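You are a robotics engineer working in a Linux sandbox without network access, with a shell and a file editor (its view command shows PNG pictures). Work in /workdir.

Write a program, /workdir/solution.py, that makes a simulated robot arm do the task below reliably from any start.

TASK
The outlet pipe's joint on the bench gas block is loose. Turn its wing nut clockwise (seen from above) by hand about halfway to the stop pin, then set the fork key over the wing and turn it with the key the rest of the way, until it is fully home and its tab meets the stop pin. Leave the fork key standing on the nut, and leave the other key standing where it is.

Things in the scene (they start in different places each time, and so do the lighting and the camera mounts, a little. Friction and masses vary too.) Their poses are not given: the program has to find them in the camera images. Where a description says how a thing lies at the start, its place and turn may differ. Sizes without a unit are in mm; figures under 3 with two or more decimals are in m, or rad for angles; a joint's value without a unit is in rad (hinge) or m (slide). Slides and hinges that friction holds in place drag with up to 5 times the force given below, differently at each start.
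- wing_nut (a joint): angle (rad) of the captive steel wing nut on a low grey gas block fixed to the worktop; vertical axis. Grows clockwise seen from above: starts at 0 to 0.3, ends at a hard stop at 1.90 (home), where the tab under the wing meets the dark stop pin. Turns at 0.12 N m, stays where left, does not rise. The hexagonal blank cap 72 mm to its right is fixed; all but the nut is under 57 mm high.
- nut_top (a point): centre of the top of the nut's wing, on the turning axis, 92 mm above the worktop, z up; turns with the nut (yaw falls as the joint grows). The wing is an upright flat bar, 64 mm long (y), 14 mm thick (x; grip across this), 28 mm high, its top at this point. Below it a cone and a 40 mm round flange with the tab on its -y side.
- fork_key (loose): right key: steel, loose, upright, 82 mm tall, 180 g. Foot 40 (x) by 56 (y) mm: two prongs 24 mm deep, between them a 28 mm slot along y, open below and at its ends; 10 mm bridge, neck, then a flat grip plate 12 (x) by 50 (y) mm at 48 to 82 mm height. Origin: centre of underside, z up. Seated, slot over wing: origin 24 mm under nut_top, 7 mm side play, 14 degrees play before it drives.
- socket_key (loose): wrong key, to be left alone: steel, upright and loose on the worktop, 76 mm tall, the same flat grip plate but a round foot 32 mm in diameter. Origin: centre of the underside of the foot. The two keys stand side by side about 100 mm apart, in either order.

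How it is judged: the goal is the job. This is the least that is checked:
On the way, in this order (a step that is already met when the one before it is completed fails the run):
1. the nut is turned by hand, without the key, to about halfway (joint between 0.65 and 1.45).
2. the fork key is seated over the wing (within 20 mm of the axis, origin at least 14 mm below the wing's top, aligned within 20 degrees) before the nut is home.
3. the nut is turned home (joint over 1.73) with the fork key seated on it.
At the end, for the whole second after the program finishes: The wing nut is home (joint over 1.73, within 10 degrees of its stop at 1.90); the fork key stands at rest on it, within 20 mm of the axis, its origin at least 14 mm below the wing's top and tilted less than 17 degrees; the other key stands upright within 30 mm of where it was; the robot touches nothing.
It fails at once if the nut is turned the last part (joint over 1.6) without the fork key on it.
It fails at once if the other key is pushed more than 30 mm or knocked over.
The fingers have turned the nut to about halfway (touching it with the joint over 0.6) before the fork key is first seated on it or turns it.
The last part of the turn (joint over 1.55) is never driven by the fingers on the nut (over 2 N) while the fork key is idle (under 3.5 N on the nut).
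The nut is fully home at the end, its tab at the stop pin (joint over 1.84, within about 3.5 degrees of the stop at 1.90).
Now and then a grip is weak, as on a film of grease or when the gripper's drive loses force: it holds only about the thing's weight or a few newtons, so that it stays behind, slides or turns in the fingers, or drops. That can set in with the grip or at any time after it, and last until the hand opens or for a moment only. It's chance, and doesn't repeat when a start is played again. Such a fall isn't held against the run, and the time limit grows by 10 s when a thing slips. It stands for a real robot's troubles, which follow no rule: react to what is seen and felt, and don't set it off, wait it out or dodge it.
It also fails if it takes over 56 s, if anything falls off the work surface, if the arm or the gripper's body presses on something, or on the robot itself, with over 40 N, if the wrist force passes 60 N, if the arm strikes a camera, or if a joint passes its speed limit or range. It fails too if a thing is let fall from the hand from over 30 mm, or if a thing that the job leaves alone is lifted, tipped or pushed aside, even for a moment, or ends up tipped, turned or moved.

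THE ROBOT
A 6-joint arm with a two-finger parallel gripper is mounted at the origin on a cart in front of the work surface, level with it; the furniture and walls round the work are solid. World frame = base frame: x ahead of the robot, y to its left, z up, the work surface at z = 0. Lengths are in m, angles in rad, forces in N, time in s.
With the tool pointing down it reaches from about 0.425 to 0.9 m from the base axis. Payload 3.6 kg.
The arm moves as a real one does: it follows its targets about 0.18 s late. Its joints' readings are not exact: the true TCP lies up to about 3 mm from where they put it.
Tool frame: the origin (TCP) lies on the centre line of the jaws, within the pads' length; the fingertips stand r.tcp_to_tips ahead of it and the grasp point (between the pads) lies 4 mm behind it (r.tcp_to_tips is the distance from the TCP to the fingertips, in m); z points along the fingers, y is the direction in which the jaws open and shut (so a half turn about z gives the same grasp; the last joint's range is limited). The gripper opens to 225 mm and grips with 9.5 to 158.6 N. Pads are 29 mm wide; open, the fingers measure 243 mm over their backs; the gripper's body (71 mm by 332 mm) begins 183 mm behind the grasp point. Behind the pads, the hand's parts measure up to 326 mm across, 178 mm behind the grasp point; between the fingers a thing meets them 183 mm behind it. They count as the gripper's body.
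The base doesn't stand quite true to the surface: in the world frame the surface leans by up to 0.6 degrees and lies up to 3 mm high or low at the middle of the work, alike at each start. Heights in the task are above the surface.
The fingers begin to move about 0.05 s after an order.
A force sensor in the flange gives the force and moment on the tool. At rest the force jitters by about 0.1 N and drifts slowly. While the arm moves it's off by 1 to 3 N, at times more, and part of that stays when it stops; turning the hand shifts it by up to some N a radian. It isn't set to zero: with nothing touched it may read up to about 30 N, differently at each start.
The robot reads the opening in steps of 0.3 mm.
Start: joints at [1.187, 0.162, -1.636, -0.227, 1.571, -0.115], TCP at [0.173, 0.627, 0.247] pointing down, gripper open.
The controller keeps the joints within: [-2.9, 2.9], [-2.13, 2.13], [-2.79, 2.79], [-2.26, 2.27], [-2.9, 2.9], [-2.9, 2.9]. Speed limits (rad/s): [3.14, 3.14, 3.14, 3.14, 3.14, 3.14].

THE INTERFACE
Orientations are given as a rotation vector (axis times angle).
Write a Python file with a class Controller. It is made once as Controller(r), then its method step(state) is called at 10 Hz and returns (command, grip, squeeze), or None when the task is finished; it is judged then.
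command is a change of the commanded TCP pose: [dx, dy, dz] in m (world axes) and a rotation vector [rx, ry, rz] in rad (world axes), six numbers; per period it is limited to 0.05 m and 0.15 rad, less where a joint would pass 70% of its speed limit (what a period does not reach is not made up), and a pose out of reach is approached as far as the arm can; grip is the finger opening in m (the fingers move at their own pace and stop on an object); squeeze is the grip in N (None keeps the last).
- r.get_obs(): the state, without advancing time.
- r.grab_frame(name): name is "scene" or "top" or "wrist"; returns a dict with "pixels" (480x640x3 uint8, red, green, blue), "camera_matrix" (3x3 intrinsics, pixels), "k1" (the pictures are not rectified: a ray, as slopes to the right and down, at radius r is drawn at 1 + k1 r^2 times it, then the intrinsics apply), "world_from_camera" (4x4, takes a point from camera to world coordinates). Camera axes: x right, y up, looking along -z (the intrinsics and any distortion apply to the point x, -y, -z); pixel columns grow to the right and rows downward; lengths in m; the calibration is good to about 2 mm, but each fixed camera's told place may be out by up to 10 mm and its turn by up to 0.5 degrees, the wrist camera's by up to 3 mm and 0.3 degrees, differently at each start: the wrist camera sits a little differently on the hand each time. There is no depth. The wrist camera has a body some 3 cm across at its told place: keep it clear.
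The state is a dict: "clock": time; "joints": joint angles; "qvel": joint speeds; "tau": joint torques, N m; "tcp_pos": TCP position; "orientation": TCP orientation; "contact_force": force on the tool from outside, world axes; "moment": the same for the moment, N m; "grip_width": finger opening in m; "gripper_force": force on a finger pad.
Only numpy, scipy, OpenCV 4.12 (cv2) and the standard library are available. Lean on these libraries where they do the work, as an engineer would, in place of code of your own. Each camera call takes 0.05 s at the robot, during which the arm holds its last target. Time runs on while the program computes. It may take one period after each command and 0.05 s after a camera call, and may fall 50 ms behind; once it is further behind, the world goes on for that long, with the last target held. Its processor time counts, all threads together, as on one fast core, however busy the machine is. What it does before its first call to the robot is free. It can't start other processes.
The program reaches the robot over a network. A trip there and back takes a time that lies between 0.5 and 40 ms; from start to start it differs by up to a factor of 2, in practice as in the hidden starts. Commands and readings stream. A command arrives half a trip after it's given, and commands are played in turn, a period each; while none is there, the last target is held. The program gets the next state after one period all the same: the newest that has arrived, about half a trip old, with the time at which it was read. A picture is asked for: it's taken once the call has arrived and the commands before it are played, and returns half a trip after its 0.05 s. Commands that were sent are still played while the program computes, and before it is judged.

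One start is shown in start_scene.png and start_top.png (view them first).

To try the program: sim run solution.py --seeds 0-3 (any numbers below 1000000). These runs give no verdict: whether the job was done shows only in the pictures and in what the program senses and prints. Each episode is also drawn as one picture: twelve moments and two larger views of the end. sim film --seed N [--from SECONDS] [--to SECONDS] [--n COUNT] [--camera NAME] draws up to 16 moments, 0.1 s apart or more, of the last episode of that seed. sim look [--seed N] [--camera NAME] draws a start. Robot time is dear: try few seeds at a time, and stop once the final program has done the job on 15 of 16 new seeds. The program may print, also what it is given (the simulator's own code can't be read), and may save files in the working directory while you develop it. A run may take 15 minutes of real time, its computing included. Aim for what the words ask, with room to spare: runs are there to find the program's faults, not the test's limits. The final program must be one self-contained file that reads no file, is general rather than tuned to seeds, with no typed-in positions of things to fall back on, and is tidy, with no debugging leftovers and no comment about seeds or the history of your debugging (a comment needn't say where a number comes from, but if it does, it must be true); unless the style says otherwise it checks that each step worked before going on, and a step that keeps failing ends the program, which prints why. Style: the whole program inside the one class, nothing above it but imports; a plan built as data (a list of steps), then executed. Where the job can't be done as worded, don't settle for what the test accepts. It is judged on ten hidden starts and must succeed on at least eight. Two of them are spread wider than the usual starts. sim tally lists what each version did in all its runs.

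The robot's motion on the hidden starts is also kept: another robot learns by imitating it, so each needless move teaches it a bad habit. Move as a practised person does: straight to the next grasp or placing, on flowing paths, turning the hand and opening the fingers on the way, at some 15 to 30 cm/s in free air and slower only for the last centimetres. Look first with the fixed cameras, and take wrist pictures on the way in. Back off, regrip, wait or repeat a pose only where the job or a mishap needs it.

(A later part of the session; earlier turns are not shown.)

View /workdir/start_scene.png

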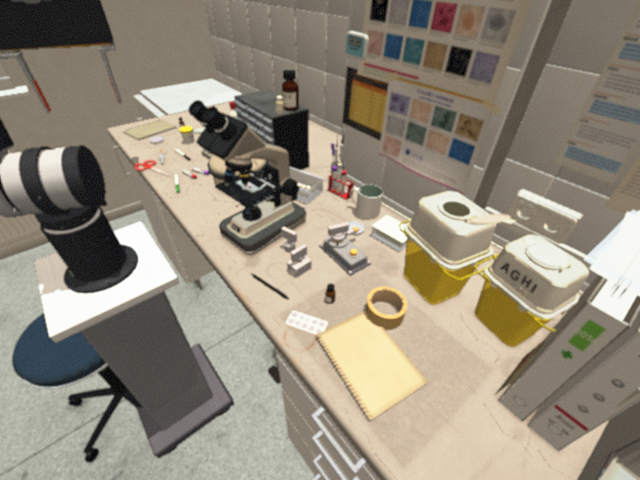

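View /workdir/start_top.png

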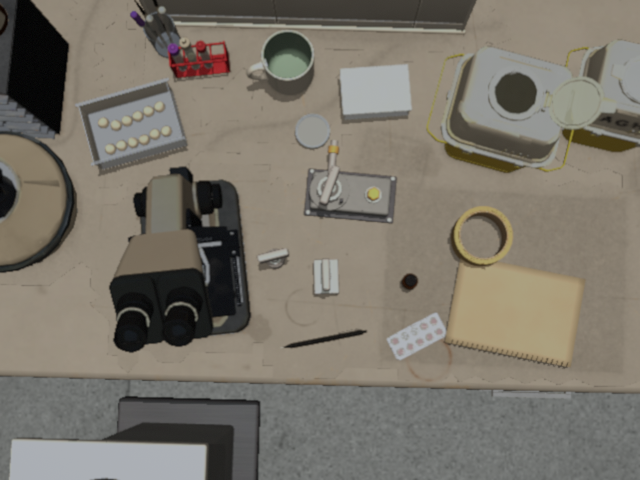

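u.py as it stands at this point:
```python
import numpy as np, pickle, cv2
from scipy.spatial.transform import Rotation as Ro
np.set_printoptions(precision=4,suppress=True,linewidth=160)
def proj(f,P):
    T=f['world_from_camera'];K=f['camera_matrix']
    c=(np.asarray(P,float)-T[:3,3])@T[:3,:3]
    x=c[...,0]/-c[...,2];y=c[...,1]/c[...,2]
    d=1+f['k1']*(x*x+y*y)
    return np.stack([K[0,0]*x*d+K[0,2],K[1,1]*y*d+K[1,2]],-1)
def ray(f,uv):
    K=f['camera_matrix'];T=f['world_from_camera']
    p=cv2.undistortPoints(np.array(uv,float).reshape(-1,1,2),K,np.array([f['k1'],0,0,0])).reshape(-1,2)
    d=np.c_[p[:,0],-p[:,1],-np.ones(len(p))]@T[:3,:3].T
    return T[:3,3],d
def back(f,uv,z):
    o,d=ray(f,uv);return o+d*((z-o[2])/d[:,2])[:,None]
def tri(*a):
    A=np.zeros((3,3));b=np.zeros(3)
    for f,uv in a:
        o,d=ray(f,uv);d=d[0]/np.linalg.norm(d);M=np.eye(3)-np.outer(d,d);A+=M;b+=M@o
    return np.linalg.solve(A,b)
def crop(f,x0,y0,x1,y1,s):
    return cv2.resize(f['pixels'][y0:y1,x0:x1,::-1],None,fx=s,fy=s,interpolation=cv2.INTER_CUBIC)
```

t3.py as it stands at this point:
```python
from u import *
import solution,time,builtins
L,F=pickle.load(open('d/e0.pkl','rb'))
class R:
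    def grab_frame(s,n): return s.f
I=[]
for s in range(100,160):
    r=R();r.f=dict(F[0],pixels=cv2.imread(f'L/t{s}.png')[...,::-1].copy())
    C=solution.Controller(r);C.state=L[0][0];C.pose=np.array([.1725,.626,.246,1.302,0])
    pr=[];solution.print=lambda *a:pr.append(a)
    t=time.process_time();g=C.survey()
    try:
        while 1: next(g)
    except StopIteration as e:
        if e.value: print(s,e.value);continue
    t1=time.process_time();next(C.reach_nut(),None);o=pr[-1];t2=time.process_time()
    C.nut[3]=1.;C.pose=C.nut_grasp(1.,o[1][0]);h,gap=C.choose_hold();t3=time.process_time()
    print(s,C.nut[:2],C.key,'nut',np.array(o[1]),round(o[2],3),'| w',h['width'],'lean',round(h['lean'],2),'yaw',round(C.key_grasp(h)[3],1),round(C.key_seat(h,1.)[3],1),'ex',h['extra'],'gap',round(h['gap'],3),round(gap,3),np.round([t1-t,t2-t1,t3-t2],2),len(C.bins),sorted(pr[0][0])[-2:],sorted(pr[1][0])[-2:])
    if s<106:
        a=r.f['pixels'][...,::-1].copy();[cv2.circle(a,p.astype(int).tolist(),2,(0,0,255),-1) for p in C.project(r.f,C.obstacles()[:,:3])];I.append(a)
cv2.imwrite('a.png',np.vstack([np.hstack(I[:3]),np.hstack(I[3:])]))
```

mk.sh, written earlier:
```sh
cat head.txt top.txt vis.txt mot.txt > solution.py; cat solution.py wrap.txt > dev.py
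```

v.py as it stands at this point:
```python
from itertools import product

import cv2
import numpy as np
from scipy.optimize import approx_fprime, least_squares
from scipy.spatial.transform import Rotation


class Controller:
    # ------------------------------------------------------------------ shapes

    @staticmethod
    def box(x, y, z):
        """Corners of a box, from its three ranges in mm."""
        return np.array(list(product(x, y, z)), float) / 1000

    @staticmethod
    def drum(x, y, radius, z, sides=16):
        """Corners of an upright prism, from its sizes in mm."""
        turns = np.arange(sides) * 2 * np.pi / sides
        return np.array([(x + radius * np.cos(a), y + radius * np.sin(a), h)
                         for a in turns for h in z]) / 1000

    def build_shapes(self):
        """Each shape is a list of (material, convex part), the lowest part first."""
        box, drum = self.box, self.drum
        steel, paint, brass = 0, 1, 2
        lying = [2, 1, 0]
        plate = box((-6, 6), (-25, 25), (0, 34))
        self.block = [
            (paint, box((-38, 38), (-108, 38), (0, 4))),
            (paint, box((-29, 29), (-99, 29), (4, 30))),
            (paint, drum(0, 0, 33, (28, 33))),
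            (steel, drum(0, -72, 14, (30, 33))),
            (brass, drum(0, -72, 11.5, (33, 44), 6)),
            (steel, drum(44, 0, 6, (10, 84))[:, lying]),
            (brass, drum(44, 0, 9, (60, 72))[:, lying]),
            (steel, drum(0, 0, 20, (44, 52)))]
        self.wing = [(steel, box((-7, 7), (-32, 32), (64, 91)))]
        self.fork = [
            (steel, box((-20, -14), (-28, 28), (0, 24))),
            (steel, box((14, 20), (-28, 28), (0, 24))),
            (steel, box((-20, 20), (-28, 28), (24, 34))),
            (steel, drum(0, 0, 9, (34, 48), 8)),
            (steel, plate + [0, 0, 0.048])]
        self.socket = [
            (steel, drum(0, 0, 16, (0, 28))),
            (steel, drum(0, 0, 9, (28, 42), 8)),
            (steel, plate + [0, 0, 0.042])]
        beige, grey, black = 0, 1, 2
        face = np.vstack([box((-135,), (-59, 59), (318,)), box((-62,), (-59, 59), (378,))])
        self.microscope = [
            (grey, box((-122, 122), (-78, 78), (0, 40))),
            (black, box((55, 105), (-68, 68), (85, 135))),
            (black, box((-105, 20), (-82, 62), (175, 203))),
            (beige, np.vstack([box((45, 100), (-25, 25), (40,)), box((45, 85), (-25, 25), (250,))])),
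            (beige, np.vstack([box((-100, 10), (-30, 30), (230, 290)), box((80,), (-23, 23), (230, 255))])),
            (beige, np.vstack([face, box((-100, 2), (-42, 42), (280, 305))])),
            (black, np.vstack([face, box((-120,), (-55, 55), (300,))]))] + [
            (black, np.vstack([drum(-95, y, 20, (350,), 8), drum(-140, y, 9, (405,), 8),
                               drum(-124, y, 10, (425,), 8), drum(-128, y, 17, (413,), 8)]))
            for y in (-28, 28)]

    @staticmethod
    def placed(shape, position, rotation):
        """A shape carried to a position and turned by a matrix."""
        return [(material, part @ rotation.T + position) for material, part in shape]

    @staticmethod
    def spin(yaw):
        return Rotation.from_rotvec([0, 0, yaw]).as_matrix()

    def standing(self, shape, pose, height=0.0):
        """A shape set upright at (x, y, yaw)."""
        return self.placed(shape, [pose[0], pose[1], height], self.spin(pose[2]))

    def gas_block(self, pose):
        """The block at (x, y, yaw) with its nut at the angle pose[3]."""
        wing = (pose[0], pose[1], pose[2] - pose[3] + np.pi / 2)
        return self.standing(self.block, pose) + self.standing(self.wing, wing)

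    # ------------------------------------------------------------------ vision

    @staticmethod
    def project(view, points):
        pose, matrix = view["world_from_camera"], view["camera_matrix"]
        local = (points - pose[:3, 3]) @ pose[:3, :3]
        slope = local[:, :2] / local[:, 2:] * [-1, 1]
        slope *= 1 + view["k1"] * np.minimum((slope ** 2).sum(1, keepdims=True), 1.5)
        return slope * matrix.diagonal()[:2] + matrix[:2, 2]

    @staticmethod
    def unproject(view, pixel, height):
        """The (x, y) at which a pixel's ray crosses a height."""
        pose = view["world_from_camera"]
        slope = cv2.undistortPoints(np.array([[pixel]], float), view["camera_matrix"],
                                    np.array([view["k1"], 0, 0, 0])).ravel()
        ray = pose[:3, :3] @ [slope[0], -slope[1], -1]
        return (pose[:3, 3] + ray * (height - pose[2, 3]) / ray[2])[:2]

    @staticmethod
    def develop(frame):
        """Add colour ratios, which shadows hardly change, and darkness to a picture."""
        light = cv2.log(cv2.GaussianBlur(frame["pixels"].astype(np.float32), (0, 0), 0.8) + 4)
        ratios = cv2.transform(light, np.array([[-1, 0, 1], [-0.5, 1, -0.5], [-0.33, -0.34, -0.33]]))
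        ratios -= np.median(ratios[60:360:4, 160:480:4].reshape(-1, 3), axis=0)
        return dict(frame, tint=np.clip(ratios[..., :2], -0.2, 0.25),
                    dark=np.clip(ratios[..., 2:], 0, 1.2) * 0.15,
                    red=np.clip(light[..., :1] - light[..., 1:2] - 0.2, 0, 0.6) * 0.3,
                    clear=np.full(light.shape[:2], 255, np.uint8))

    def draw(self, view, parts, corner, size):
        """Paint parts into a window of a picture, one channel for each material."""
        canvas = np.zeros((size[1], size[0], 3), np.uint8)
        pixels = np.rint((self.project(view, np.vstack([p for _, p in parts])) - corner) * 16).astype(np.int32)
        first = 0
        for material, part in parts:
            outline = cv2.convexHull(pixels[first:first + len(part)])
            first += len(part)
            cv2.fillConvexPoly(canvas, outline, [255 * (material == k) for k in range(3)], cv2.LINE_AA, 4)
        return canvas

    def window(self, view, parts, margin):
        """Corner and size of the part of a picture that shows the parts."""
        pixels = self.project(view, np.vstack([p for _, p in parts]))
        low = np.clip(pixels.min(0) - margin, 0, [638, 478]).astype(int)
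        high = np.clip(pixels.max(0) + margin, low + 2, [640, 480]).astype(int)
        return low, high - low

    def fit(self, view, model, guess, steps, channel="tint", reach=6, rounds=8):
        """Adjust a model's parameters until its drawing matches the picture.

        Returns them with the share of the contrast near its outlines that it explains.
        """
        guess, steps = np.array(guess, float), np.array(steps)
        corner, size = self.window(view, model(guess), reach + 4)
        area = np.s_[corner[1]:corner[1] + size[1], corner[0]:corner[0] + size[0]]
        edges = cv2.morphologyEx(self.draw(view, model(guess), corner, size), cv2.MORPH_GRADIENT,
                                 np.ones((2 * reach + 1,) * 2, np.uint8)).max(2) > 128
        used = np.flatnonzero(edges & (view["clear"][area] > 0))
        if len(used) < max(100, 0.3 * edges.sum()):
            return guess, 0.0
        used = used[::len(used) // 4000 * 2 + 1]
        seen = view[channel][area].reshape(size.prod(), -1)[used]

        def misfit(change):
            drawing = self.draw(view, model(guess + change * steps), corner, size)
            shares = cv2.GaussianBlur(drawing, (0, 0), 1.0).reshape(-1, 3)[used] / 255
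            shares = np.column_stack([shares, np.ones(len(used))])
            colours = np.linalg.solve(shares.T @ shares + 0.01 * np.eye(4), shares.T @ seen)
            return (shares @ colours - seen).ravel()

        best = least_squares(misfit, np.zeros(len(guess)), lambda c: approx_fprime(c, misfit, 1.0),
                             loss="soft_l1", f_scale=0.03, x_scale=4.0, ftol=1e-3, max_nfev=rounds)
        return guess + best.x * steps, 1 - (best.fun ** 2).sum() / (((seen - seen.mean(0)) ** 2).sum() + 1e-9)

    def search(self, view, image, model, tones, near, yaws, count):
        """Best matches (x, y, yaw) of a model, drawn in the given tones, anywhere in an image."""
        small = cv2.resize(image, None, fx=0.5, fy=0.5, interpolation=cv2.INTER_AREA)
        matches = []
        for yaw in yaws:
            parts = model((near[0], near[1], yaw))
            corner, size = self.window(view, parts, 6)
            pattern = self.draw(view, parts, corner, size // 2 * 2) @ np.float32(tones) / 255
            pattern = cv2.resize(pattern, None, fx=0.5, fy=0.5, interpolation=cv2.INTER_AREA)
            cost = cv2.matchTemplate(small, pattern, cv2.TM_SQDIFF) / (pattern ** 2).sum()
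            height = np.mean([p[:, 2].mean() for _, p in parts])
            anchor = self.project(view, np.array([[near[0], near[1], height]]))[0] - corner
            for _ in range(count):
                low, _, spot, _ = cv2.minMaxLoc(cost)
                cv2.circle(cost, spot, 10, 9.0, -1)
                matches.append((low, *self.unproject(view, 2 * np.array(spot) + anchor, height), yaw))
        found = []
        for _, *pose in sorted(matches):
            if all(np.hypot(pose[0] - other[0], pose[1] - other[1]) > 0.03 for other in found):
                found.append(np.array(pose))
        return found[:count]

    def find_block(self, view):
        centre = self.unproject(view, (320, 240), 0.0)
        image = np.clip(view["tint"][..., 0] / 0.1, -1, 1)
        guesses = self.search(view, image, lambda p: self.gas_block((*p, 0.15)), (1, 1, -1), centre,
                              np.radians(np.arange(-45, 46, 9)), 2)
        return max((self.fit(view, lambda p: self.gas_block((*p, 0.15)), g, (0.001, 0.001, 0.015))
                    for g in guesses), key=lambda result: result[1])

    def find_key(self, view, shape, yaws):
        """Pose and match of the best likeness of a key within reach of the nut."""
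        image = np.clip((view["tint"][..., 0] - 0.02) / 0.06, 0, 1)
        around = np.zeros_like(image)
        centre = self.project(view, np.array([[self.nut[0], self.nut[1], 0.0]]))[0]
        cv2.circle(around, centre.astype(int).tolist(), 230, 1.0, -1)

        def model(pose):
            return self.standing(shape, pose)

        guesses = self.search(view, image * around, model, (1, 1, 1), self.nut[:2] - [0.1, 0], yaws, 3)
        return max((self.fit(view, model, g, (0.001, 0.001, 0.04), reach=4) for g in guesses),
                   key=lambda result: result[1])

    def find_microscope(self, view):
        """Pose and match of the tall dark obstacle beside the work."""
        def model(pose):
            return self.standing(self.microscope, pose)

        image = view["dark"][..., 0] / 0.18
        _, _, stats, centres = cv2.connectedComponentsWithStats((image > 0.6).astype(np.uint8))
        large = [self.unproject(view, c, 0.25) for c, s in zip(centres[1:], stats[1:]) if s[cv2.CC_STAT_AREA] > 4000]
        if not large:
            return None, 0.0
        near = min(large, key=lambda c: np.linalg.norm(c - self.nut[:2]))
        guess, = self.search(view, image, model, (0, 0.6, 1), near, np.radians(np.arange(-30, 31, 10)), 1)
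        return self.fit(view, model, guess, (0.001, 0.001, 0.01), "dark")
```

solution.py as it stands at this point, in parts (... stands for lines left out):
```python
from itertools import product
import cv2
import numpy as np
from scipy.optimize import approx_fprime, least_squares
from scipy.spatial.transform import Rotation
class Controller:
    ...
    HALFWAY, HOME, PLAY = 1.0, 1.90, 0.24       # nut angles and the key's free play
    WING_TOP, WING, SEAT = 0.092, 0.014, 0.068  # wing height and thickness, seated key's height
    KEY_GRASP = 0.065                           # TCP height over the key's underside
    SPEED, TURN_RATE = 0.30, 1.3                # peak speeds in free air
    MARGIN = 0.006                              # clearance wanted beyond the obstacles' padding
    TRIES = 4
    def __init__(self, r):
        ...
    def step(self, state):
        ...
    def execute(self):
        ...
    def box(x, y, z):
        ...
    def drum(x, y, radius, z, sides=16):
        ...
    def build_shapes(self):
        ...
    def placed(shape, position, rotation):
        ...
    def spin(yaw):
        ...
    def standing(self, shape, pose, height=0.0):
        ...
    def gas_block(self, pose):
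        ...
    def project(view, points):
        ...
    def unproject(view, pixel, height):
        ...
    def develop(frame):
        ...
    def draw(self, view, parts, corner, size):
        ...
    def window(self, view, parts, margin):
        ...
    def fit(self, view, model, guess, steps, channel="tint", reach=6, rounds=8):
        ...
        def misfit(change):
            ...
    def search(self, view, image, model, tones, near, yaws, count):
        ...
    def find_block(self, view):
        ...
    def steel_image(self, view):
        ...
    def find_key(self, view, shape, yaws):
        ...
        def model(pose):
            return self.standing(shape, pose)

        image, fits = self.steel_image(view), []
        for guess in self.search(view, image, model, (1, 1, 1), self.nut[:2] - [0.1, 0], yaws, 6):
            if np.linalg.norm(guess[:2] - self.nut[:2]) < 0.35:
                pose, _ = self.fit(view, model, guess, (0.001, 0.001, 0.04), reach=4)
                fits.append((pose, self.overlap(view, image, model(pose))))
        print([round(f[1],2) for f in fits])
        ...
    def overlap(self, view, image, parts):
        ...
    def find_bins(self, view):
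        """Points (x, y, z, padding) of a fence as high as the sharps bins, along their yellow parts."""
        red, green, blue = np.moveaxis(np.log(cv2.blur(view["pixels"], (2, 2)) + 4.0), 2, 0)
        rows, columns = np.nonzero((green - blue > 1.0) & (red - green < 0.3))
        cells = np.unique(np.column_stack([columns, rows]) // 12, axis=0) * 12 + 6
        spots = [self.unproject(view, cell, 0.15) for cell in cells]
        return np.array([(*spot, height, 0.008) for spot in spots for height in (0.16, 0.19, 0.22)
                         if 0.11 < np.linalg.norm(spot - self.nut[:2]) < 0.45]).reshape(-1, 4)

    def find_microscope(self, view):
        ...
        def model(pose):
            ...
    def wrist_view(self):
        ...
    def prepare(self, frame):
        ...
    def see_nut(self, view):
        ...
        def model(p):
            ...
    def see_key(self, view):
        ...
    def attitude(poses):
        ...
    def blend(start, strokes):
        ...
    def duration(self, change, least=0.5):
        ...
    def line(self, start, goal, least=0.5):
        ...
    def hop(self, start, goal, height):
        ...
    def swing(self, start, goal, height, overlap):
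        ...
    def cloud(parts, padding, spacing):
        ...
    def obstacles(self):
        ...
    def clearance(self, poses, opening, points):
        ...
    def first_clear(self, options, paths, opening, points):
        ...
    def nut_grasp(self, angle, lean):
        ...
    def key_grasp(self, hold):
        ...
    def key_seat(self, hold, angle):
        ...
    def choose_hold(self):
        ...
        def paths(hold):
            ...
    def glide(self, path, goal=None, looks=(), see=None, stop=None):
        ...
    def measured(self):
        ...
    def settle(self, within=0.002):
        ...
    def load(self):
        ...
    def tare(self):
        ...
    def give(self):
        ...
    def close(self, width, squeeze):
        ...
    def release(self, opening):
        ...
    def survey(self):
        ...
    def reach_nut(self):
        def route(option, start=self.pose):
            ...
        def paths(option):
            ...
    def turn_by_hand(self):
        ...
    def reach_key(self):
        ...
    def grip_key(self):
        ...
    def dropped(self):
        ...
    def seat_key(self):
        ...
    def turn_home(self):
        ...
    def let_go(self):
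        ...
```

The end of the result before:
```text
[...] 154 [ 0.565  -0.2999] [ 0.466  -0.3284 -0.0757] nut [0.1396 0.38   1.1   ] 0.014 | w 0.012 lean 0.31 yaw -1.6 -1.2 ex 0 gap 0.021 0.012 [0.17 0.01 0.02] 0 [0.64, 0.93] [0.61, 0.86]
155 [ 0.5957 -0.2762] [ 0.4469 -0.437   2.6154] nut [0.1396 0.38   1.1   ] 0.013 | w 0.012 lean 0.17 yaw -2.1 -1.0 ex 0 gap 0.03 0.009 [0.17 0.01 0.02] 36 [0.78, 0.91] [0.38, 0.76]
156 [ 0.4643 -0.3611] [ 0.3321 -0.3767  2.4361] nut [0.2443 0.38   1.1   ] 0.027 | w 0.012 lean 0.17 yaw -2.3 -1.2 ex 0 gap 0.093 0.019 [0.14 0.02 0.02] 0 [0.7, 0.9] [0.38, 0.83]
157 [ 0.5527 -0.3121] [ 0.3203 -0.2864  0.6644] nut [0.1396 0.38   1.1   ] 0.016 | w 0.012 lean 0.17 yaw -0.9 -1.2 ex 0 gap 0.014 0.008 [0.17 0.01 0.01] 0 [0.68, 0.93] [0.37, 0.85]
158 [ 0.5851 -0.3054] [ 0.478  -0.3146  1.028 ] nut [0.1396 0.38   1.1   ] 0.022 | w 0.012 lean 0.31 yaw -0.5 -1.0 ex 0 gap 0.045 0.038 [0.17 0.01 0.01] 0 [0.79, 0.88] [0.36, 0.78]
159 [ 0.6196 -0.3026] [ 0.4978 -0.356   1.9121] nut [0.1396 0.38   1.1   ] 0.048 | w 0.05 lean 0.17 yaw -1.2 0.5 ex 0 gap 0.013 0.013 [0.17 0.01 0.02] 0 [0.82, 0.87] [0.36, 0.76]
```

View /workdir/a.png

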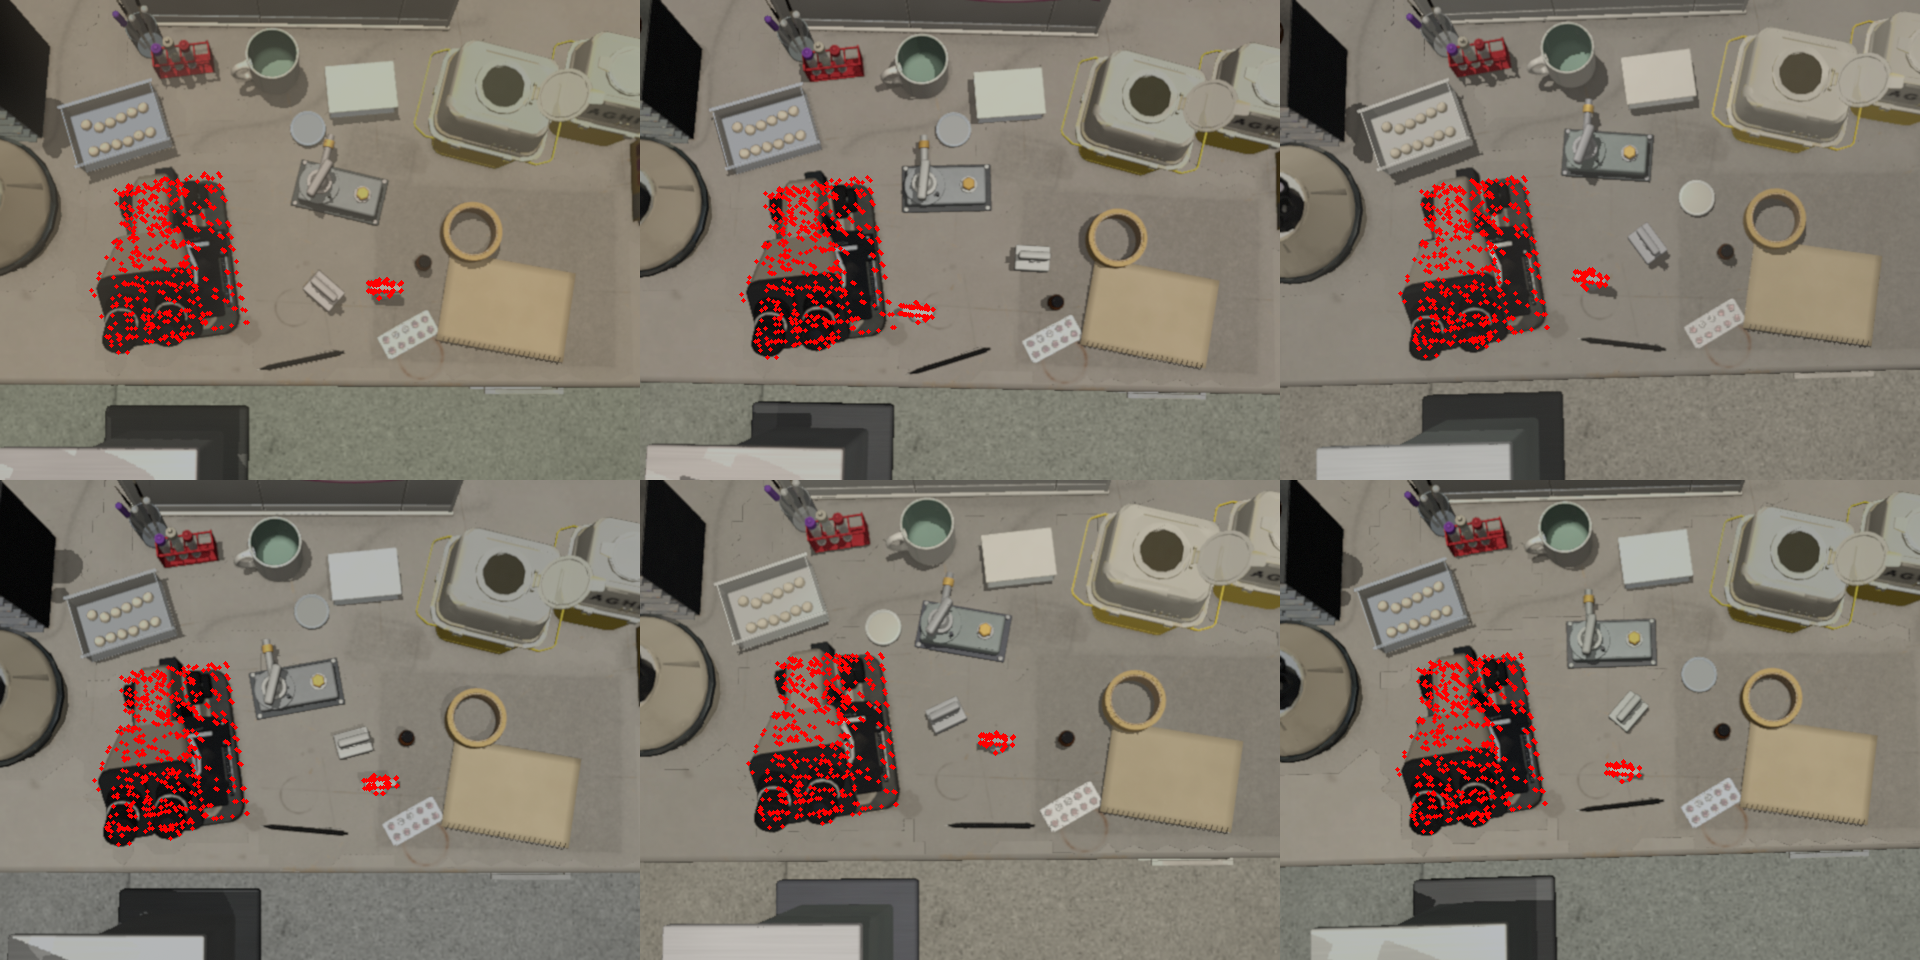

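```bash
cd /workdir; python -c "
from u import *
I=[]
for i in range(100,160,4):
  a=np.log(cv2.blur(cv2.imread(f'L/t{i}.png'),(2,2))+4.);a-=np.median(a[60:360,160:480].reshape(-1,3),0)
  b,g,r=np.moveaxis(a,2,0);y=(g-b)-1.5*np.maximum(r-g,0)
  o=np.dstack([y>.15,y>.25,y>.35]).astype(np.uint8)*255
  I.append(o[:380,280:])
cv2.imwrite('a.png',np.vstack([np.hstack(I[j*5:j*5+5]) for j in range(3)]))"
```

View /workdir/a.png

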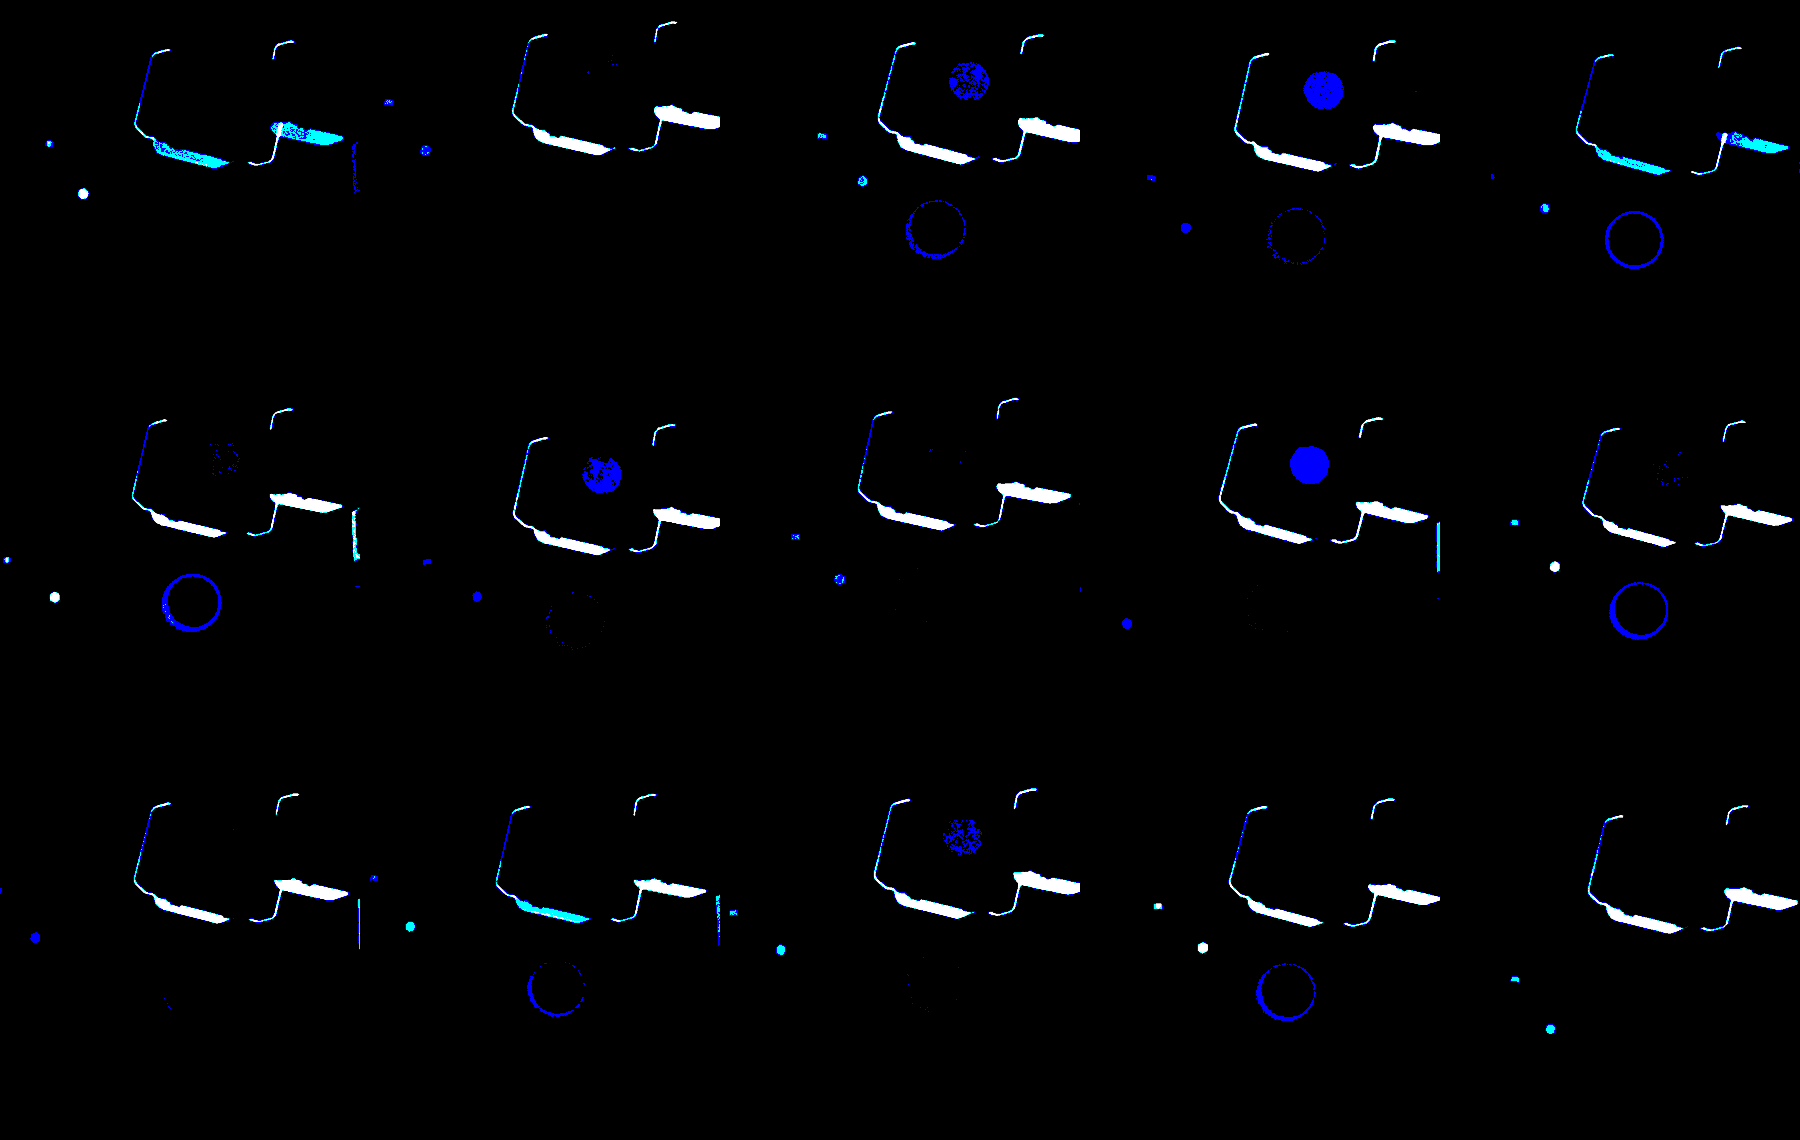

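```bash
cd /workdir; python - <<'E'
s=open('vis.txt').read()
a=s.index('        red, green, blue = np.move');b=s.index('        spots = [')
s=s[:a]+'''        light = np.log(cv2.blur(view["pixels"], (2, 2)) + np.float32(4))
        red, green, blue = np.moveaxis(light - np.median(light[60:360:4, 160:480:4], axis=(0, 1)), 2, 0)
        rows, columns = np.nonzero(green - blue - 1.5 * np.maximum(red - green, 0) > 0.24)
        cells, counts = np.unique(np.column_stack([columns, rows]) // 12, axis=0, return_counts=True)
'''+s[b:].replace("for cell in cells]","for cell in cells[counts > 8] * 12 + 6]").replace("(0.16, 0.19, 0.22)","(0.15, 0.18, 0.215)")
s=s.replace('''                fits.append((pose, self.overlap(view, image, model(pose))))
''','''                match = self.overlap(view, image, model(pose))
                if match > self.overlap(view, image, self.standing(self.dish, pose)):
                    fits.append((pose, match))
''').replace('''        beige, grey, black =''','''        self.dish = [(steel, drum(0, 0, 27, (20, 30)))]
        beige, grey, black =''')
open('vis.txt','w').write(s)
E
sh mk.sh;OPENBLAS_NUM_THREADS=1 python t3.py | cut -d' ' -f1,14- | cut -c1-150|awk 'NR%1==0' | sed 's/.*nut//' 
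cat > show.py <<'E'
from u import *
import sys
L,F=pickle.load(open(f'd/r{sys.argv[1]}.pkl','rb'))
t0,t1=float(sys.argv[2]),float(sys.argv[3])
np.set_printoptions(precision=1,floatmode='fixed')
for l in L:
    s=l['st']
    if t0<=s['clock']<=t1: print('%5.2f %-9s z%.0f yaw%.3f'%(s['clock'],l['name'][:9],l['pose'][2]*1e3,l['pose'][3]),'err',(l['meas']-l['pose'])*1e3,'F',l['load'][:3],'Mz%.2f w%.1f g%.0f cpu%.0f'%(l['load'][5],s['grip_width']*1e3,s['gripper_force'],l['cpu']*1e3))
E
sim run dev.py --seeds 0
```

```text
100   1.1   ] 0.035 | w 0.012 lean 0.0 yaw -2.3 -1.2 ex 0 gap 0.01 0.01 [0.18 0.01 0.01] 102 [0.8, 0.89] [0.37, 0.68]
101 1.1   ] 0.013 | w 0.05 lean 0.17 yaw -0.0 0.6 ex 0 gap 0.039 0.011 [0.16 0.01 0.04] 90 [0.69, 0.87] [0.39, 0.8]
102  1.1   ] 0.042 | w 0.012 lean 0.17 yaw -2.5 -1.1 ex 0 gap 0.018 0.018 [0.17 0.01 0.01] 81 [0.7, 0.89] [0.46, 0.8]
103 [0.4538 0.38   1.1   ] 0.012 | w 0.012 lean 0.45 yaw -1.3 -0.8 ex 0 gap 0.01 0.01 [0.17 0.02 0.02] 72 [0.64, 0.88] [0.38, 0.79]
104 0.38 1.1 ] 0.008 | w 0.012 lean 0.59 yaw -1.1 -1.2 ex 0 gap 0.026 0.018 [0.17 0.01 0.02] 96 [0.68, 0.92] [0.52, 0.86]
105 0.38   1.1   ] 0.035 | w 0.012 lean 0.17 yaw -0.7 -1.0 ex 0 gap 0.016 0.016 [0.16 0.01 0.01] 111 [0.64, 0.88] [0.77]
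106  1.1   ] 0.013 | w 0.012 lean 0.31 yaw -1.4 -1.0 ex 0 gap 0.031 0.019 [0.17 0.02 0.02] 90 [0.65, 0.93] [0.64, 0.88]
107 0.38   1.1   ] 0.002 | w 0.012 lean 0.31 yaw -1.7 -0.9 ex 0 gap 0.004 -0.009 [0.17 0.04 0.07] 72 [0.81, 0.89] [0.38, 0.83]
108 0.38 1.1 ] 0.032 | w 0.012 lean 0.0 yaw -2.2 -1.1 ex 0 gap 0.042 0.037 [0.15 0.01 0.01] 126 [0.68, 0.96] [0.37, 0.83]
109  1.1   ] 0.035 | w 0.012 lean 0.17 yaw -1.3 -1.1 ex 0 gap 0.011 0.011 [0.17 0.01 0.01] 123 [0.66, 0.95] [0.38, 0.87]
110   1.1   ] 0.028 | w 0.05 lean 0.31 yaw -1.2 0.5 ex 0 gap 0.028 0.028 [0.15 0.01 0.02] 117 [0.69, 0.91] [0.31, 0.87]
111   1.1   ] 0.03 | w 0.012 lean 0.0 yaw -2.2 -0.9 ex 0 gap 0.007 0.007 [0.16 0.01 0.01] 105 [0.67, 0.93] [0.32, 0.84]
112  1.1   ] 0.018 | w 0.012 lean 0.17 yaw -0.2 -1.2 ex 0 gap 0.014 0.01 [0.16 0.01 0.01] 117 [0.46, 0.9] [0.48, 0.82]
113  1.1   ] 0.017 | w 0.05 lean 0.31 yaw -1.3 0.6 ex 0 gap 0.049 0.017 [0.16 0.02 0.03] 84 [0.7, 0.89] [0.39, 0.74]
114  1.1   ] 0.017 | w 0.012 lean 0.31 yaw -2.6 -0.9 ex 0 gap 0.028 0.009 [0.17 0.01 0.02] 159 [0.81, 0.88] [0.37, 0.62]
115   1.1   ] 0.021 | w 0.012 lean 0.0 yaw -2.2 -0.8 ex 0 gap 0.024 0.024 [0.17 0.01 0.01] 114 [0.8, 0.88] [0.31, 0.79]
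116  1.1   ] 0.019 | w 0.012 lean 0.17 yaw -0.6 -0.8 ex 0 gap 0.016 0.009 [0.18 0.02 0.01] 99 [0.7, 0.94] [0.37, 0.68]
117  0.38 1.1 ] 0.03 | w 0.012 lean 0.0 yaw -2.3 -1.1 ex 0 gap 0.048 0.035 [0.15 0.01 0.01] 93 [0.68, 0.89] [0.55, 0.8]
118  1.1   ] 0.035 | w 0.012 lean 0.31 yaw -2.0 -1.2 ex 0 gap 0.031 0.031 [0.18 0.01 0.02] 123 [0.8, 0.88] [0.79]
119  1.1   ] 0.009 | w 0.012 lean 0.45 yaw 0.0 -1.2 ex 0 gap 0.019 0.012 [0.17 0.01 0.04] 99 [0.77, 0.94] [0.37, 0.84]
120  1.1   ] 0.007 | w 0.012 lean 0.45 yaw -2.4 -0.9 ex 0 gap 0.051 0.023 [0.18 0.03 0.04] 63 [0.8, 0.93] [0.4, 0.71]
121  1.1   ] 0.017 | w 0.012 lean 0.0 yaw -1.2 -1.0 ex 0 gap 0.022 0.011 [0.16 0.01 0.01] 105 [0.74, 0.9] [0.36, 0.8]
122  1.1   ] 0.015 | w 0.012 lean 0.59 yaw -1.4 -1.1 ex 0 gap 0.041 0.009 [0.17 0.02 0.04] 84 [0.78, 0.93] [0.37, 0.81]
123  1.1   ] 0.035 | w 0.012 lean 0.0 yaw -0.7 -1.2 ex 0 gap 0.055 0.033 [0.15 0.01 0.01] 120 [0.68, 0.91] [0.38, 0.83]
124 1.1   ] 0.013 | w 0.012 lean 0.0 yaw -1.6 -0.9 ex 0 gap 0.022 0.021 [0.18 0.02 0.01] 126 [0.65, 0.91] [0.45, 0.8]
125  1.1   ] 0.013 | w 0.05 lean 0.17 yaw -1.2 0.4 ex 0 gap 0.025 0.016 [0.17 0.01 0.03] 66 [0.81, 0.91] [0.68, 0.72]
126 0.38 1.1 ] 0.01 | w 0.012 lean 0.0 yaw -1.7 -0.7 ex 0 gap 0.017 0.011 [0.16 0.01 0.02] 138 [0.7, 0.94] [0.84]
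127   1.1   ] 0.01 | w 0.05 lean 0.17 yaw -0.8 0.8 ex 0 gap -0.008 -0.008 [0.15 0.02 0.1 ] 105 [0.9] [0.52, 0.84]
128  1.1   ] 0.036 | w 0.05 lean 0.0 yaw -1.5 0.5 ex 0 gap 0.008 0.008 [0.14 0.01 0.02] 114 [0.72, 0.93] [0.83]
129  1.1   ] 0.007 | w 0.012 lean 0.17 yaw -1.2 -0.8 ex 0 gap 0.034 0.011 [0.16 0.02 0.02] 96 [0.57, 0.93] [0.37, 0.84]
130   1.1   ] 0.04 | w 0.012 lean 0.17 yaw -2.0 -1.0 ex 0 gap 0.015 0.01 [0.15 0.01 0.02] 78 [0.71, 0.9] [0.82]
131  1.1   ] 0.026 | w 0.012 lean 0.59 yaw -1.5 -1.2 ex 0 gap 0.022 0.02 [0.18 0.02 0.04] 96 [0.7, 0.89] [0.78]
132   1.1   ] -0.017 | w 0.012 lean 0.31 yaw -2.9 -0.8 ex 0 gap 0.035 0.013 [0.18 0.04 0.05] 75 [0.55, 0.87] [0.53, 0.79]
133   1.1   ] 0.026 | w 0.05 lean 0.31 yaw -1.2 0.6 ex 0 gap 0.029 0.029 [0.16 0.01 0.02] 96 [0.8, 0.89] [0.4, 0.84]
134  1.1   ] 0.023 | w 0.012 lean 0.0 yaw -1.8 -0.9 ex 0 gap 0.049 0.035 [0.16 0.02 0.01] 114 [0.69, 0.92] [0.39, 0.82]
135  1.1   ] 0.024 | w 0.012 lean 0.0 yaw -1.0 -0.8 ex 0 gap 0.041 0.036 [0.16 0.01 0.01] 105 [0.69, 0.9] [0.58, 0.78]
136  0.38 1.1 ] 0.009 | w 0.012 lean 0.0 yaw -2.1 -1.1 ex 0 gap 0.024 0.01 [0.17 0.01 0.01] 96 [0.81, 0.87] [0.72]
 [0.1396 0.38   1.1   ] 0.031 | w 0.012 lean 0.31 yaw -0.8 -0.9 ex 0 gap 0.028 0.028 [0.17 0.01 0.01] 99 [0.8, 0.93] [0.75]
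138   1.1   ] 0.014 | w 0.05 lean 0.45 yaw -0.4 0.8 ex 0 gap 0.022 0.015 [0.17 0.02 0.05] 69 [0.69, 0.89] [0.53, 0.81]
139   1.1   ] 0.01 | w 0.012 lean 0.45 yaw -1.6 -1.2 ex 0 gap 0.054 0.011 [0.17 0.02 0.02] 84 [0.76, 0.9] [0.36, 0.8]
140 0.38   1.1   ] 0.025 | w 0.05 lean 0.0 yaw -1.3 0.4 ex 0 gap 0.029 0.022 [0.18 0.01 0.03] 75 [0.68, 0.93] [0.42, 0.84]
141   1.1   ] 0.015 | w 0.05 lean 0.31 yaw -0.7 0.4 ex 0 gap 0.007 -0.016 [0.19 0.03 0.07] 78 [0.74, 0.93] [0.46, 0.86]
142  1.1   ] 0.007 | w 0.012 lean 0.0 yaw -1.8 -0.8 ex 0 gap 0.031 0.023 [0.17 0.01 0.02] 111 [0.81, 0.96] [0.39, 0.82]
143  1.1   ] 0.033 | w 0.012 lean 0.0 yaw -2.0 -0.9 ex 0 gap 0.042 0.032 [0.16 0.01 0.01] 96 [0.69, 0.9] [0.46, 0.8]
144   1.1   ] 0.042 | w 0.012 lean 0.17 yaw -1.6 -1.2 ex 0 gap 0.02 0.007 [0.15 0.01 0.01] 84 [0.69, 0.87] [0.7, 0.78]
145  1.1   ] 0.028 | w 0.012 lean 0.0 yaw -2.3 -1.2 ex 0 gap 0.013 0.013 [0.17 0.01 0.01] 132 [0.8, 0.92] [0.39, 0.77]
146   1.1   ] 0.036 | w 0.012 lean 0.0 yaw -1.6 -1.1 ex 0 gap 0.006 0.006 [0.16 0.01 0.01] 87 [0.69, 0.88] [0.45, 0.76]
147  1.1   ] 0.02 | w 0.012 lean 0.17 yaw -2.4 -1.0 ex 0 gap 0.042 0.026 [0.16 0.02 0.02] 111 [0.64, 0.94] [0.39, 0.83]
148  1.1   ] 0.013 | w 0.012 lean 0.31 yaw -2.7 -0.9 ex 0 gap 0.022 0.007 [0.16 0.02 0.04] 90 [0.69, 0.87] [0.81]
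149  1.1   ] 0.011 | w 0.012 lean 0.0 yaw -1.1 -0.9 ex 0 gap 0.018 0.013 [0.16 0.02 0.01] 96 [0.67, 0.92] [0.38, 0.81]
150   0.38 1.1 ] 0.015 | w 0.012 lean 0.31 yaw -1.1 -1.1 ex 0 gap 0.037 0.017 [0.16 0.01 0.02] 144 [0.78, 0.88] [0.38, 0.82]
151  0.38 1.1 ] 0.017 | w 0.012 lean 0.31 yaw -2.0 -0.9 ex 0 gap 0.022 0.022 [0.14 0.01 0.01] 120 [0.65, 0.91] [0.84]
152  0.38 1.1 ] 0.01 | w 0.05 lean 0.31 yaw -1.2 0.6 ex 0 gap 0.014 0.014 [0.16 0.01 0.01] 117 [0.74, 0.91] [0.38, 0.8]
153  1.1   ] 0.022 | w 0.05 lean 0.31 yaw -1.4 0.7 ex 0 gap 0.017 0.016 [0.17 0.01 0.01] 99 [0.76, 0.91] [0.34, 0.84]
154   1.1   ] 0.014 | w 0.012 lean 0.31 yaw -1.6 -1.2 ex 0 gap 0.021 0.012 [0.16 0.01 0.02] 102 [0.64, 0.93] [0.37, 0.86]
155   1.1   ] 0.013 | w 0.012 lean 0.17 yaw -2.1 -1.0 ex 0 gap 0.015 0.009 [0.17 0.01 0.02] 117 [0.7, 0.91] [0.38, 0.76]
156  1.1   ] 0.027 | w 0.012 lean 0.17 yaw -2.3 -1.2 ex 0 gap 0.093 0.019 [0.14 0.02 0.02] 114 [0.7, 0.9] [0.38, 0.83]
157  1.1   ] 0.016 | w 0.012 lean 0.17 yaw -0.9 -1.2 ex 0 gap 0.014 0.008 [0.16 0.01 0.01] 108 [0.68, 0.93] [0.37, 0.85]
158 0.38   1.1   ] 0.022 | w 0.012 lean 0.31 yaw -0.5 -1.0 ex 0 gap 0.045 0.038 [0.17 0.01 0.01] 111 [0.75, 0.88] [0.36, 0.78]
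159   1.1   ] 0.035 | w 0.05 lean 0.17 yaw -1.2 0.5 ex 0 gap 0.013 0.013 [0.17 0.01 0.02] 108 [0.8, 0.87] [0.36, 0.76]
seed 0: ran (20.87 s, 0.08 s of it while the program computed)
  peaks (forces smoothed over 0.04 s; joint_speed as a share of its limit): {'wrist_N': 25.53, 'joint_speed': 0.39}
  printed:
    [0.93, 0.73, 0.68, 0.4]
    [0.84, 0.37]
    survey [ 0.567  -0.4044 -0.2498  0.15  ] [ 0.4572 -0.3834  2.6211] [ 0.4618 -0.2853  2.8872] [ 0.4577 -0.1326  0.1321]
    nut option (np.float64(0.0), 0.38, 1.1) 0.015390480753119141
    pads [ 0.0012 -0.0011  0.0104] 0.11302270122433089
    nut 5.0 [ 0.5596 -0.401  -0.2295  0.142  -0.0009] 0.9149753077003991
    nut 5.7667 [ 0.5589 -0.4024 -0.232   0.1659  0.0002] 0.8953696336377706
    turned [ 0.5589 -0.4024 -0.232   0.9974] [ 0.5595 -0.4024  0.0819 -1.2294 -0.001 ]
    hold {'grip': -4.71238898038469, 'lean': np.float64(0.17453292519943295), 'width': 0.012, 'seat': 0.0, 'extra': 0, 'gap': np.float64(0.03032944762878057), 'cost': np.float64(1.1654069776022447)} 0.01641037111434563
    key 10.1333 [ 0.4492 -0.3814  2.6211] [ 0.4519 -0.3827  2.6609] 0.6002116036240137
    key 10.5917 [ 0.4492 -0.3814  2.6211] [ 0.4517 -0.3829  2.6362] 0.7123541346778418
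    seated [ 0.0005 -0.     -0.0004  0.0001 -0.002 ]
    home -0.15728872163797813 0.5283297840653451 -0.056705425283946856
    LOG 5406
seed 0 drawn, picture: /workdir/pics/film_4_0.png
1 run
```

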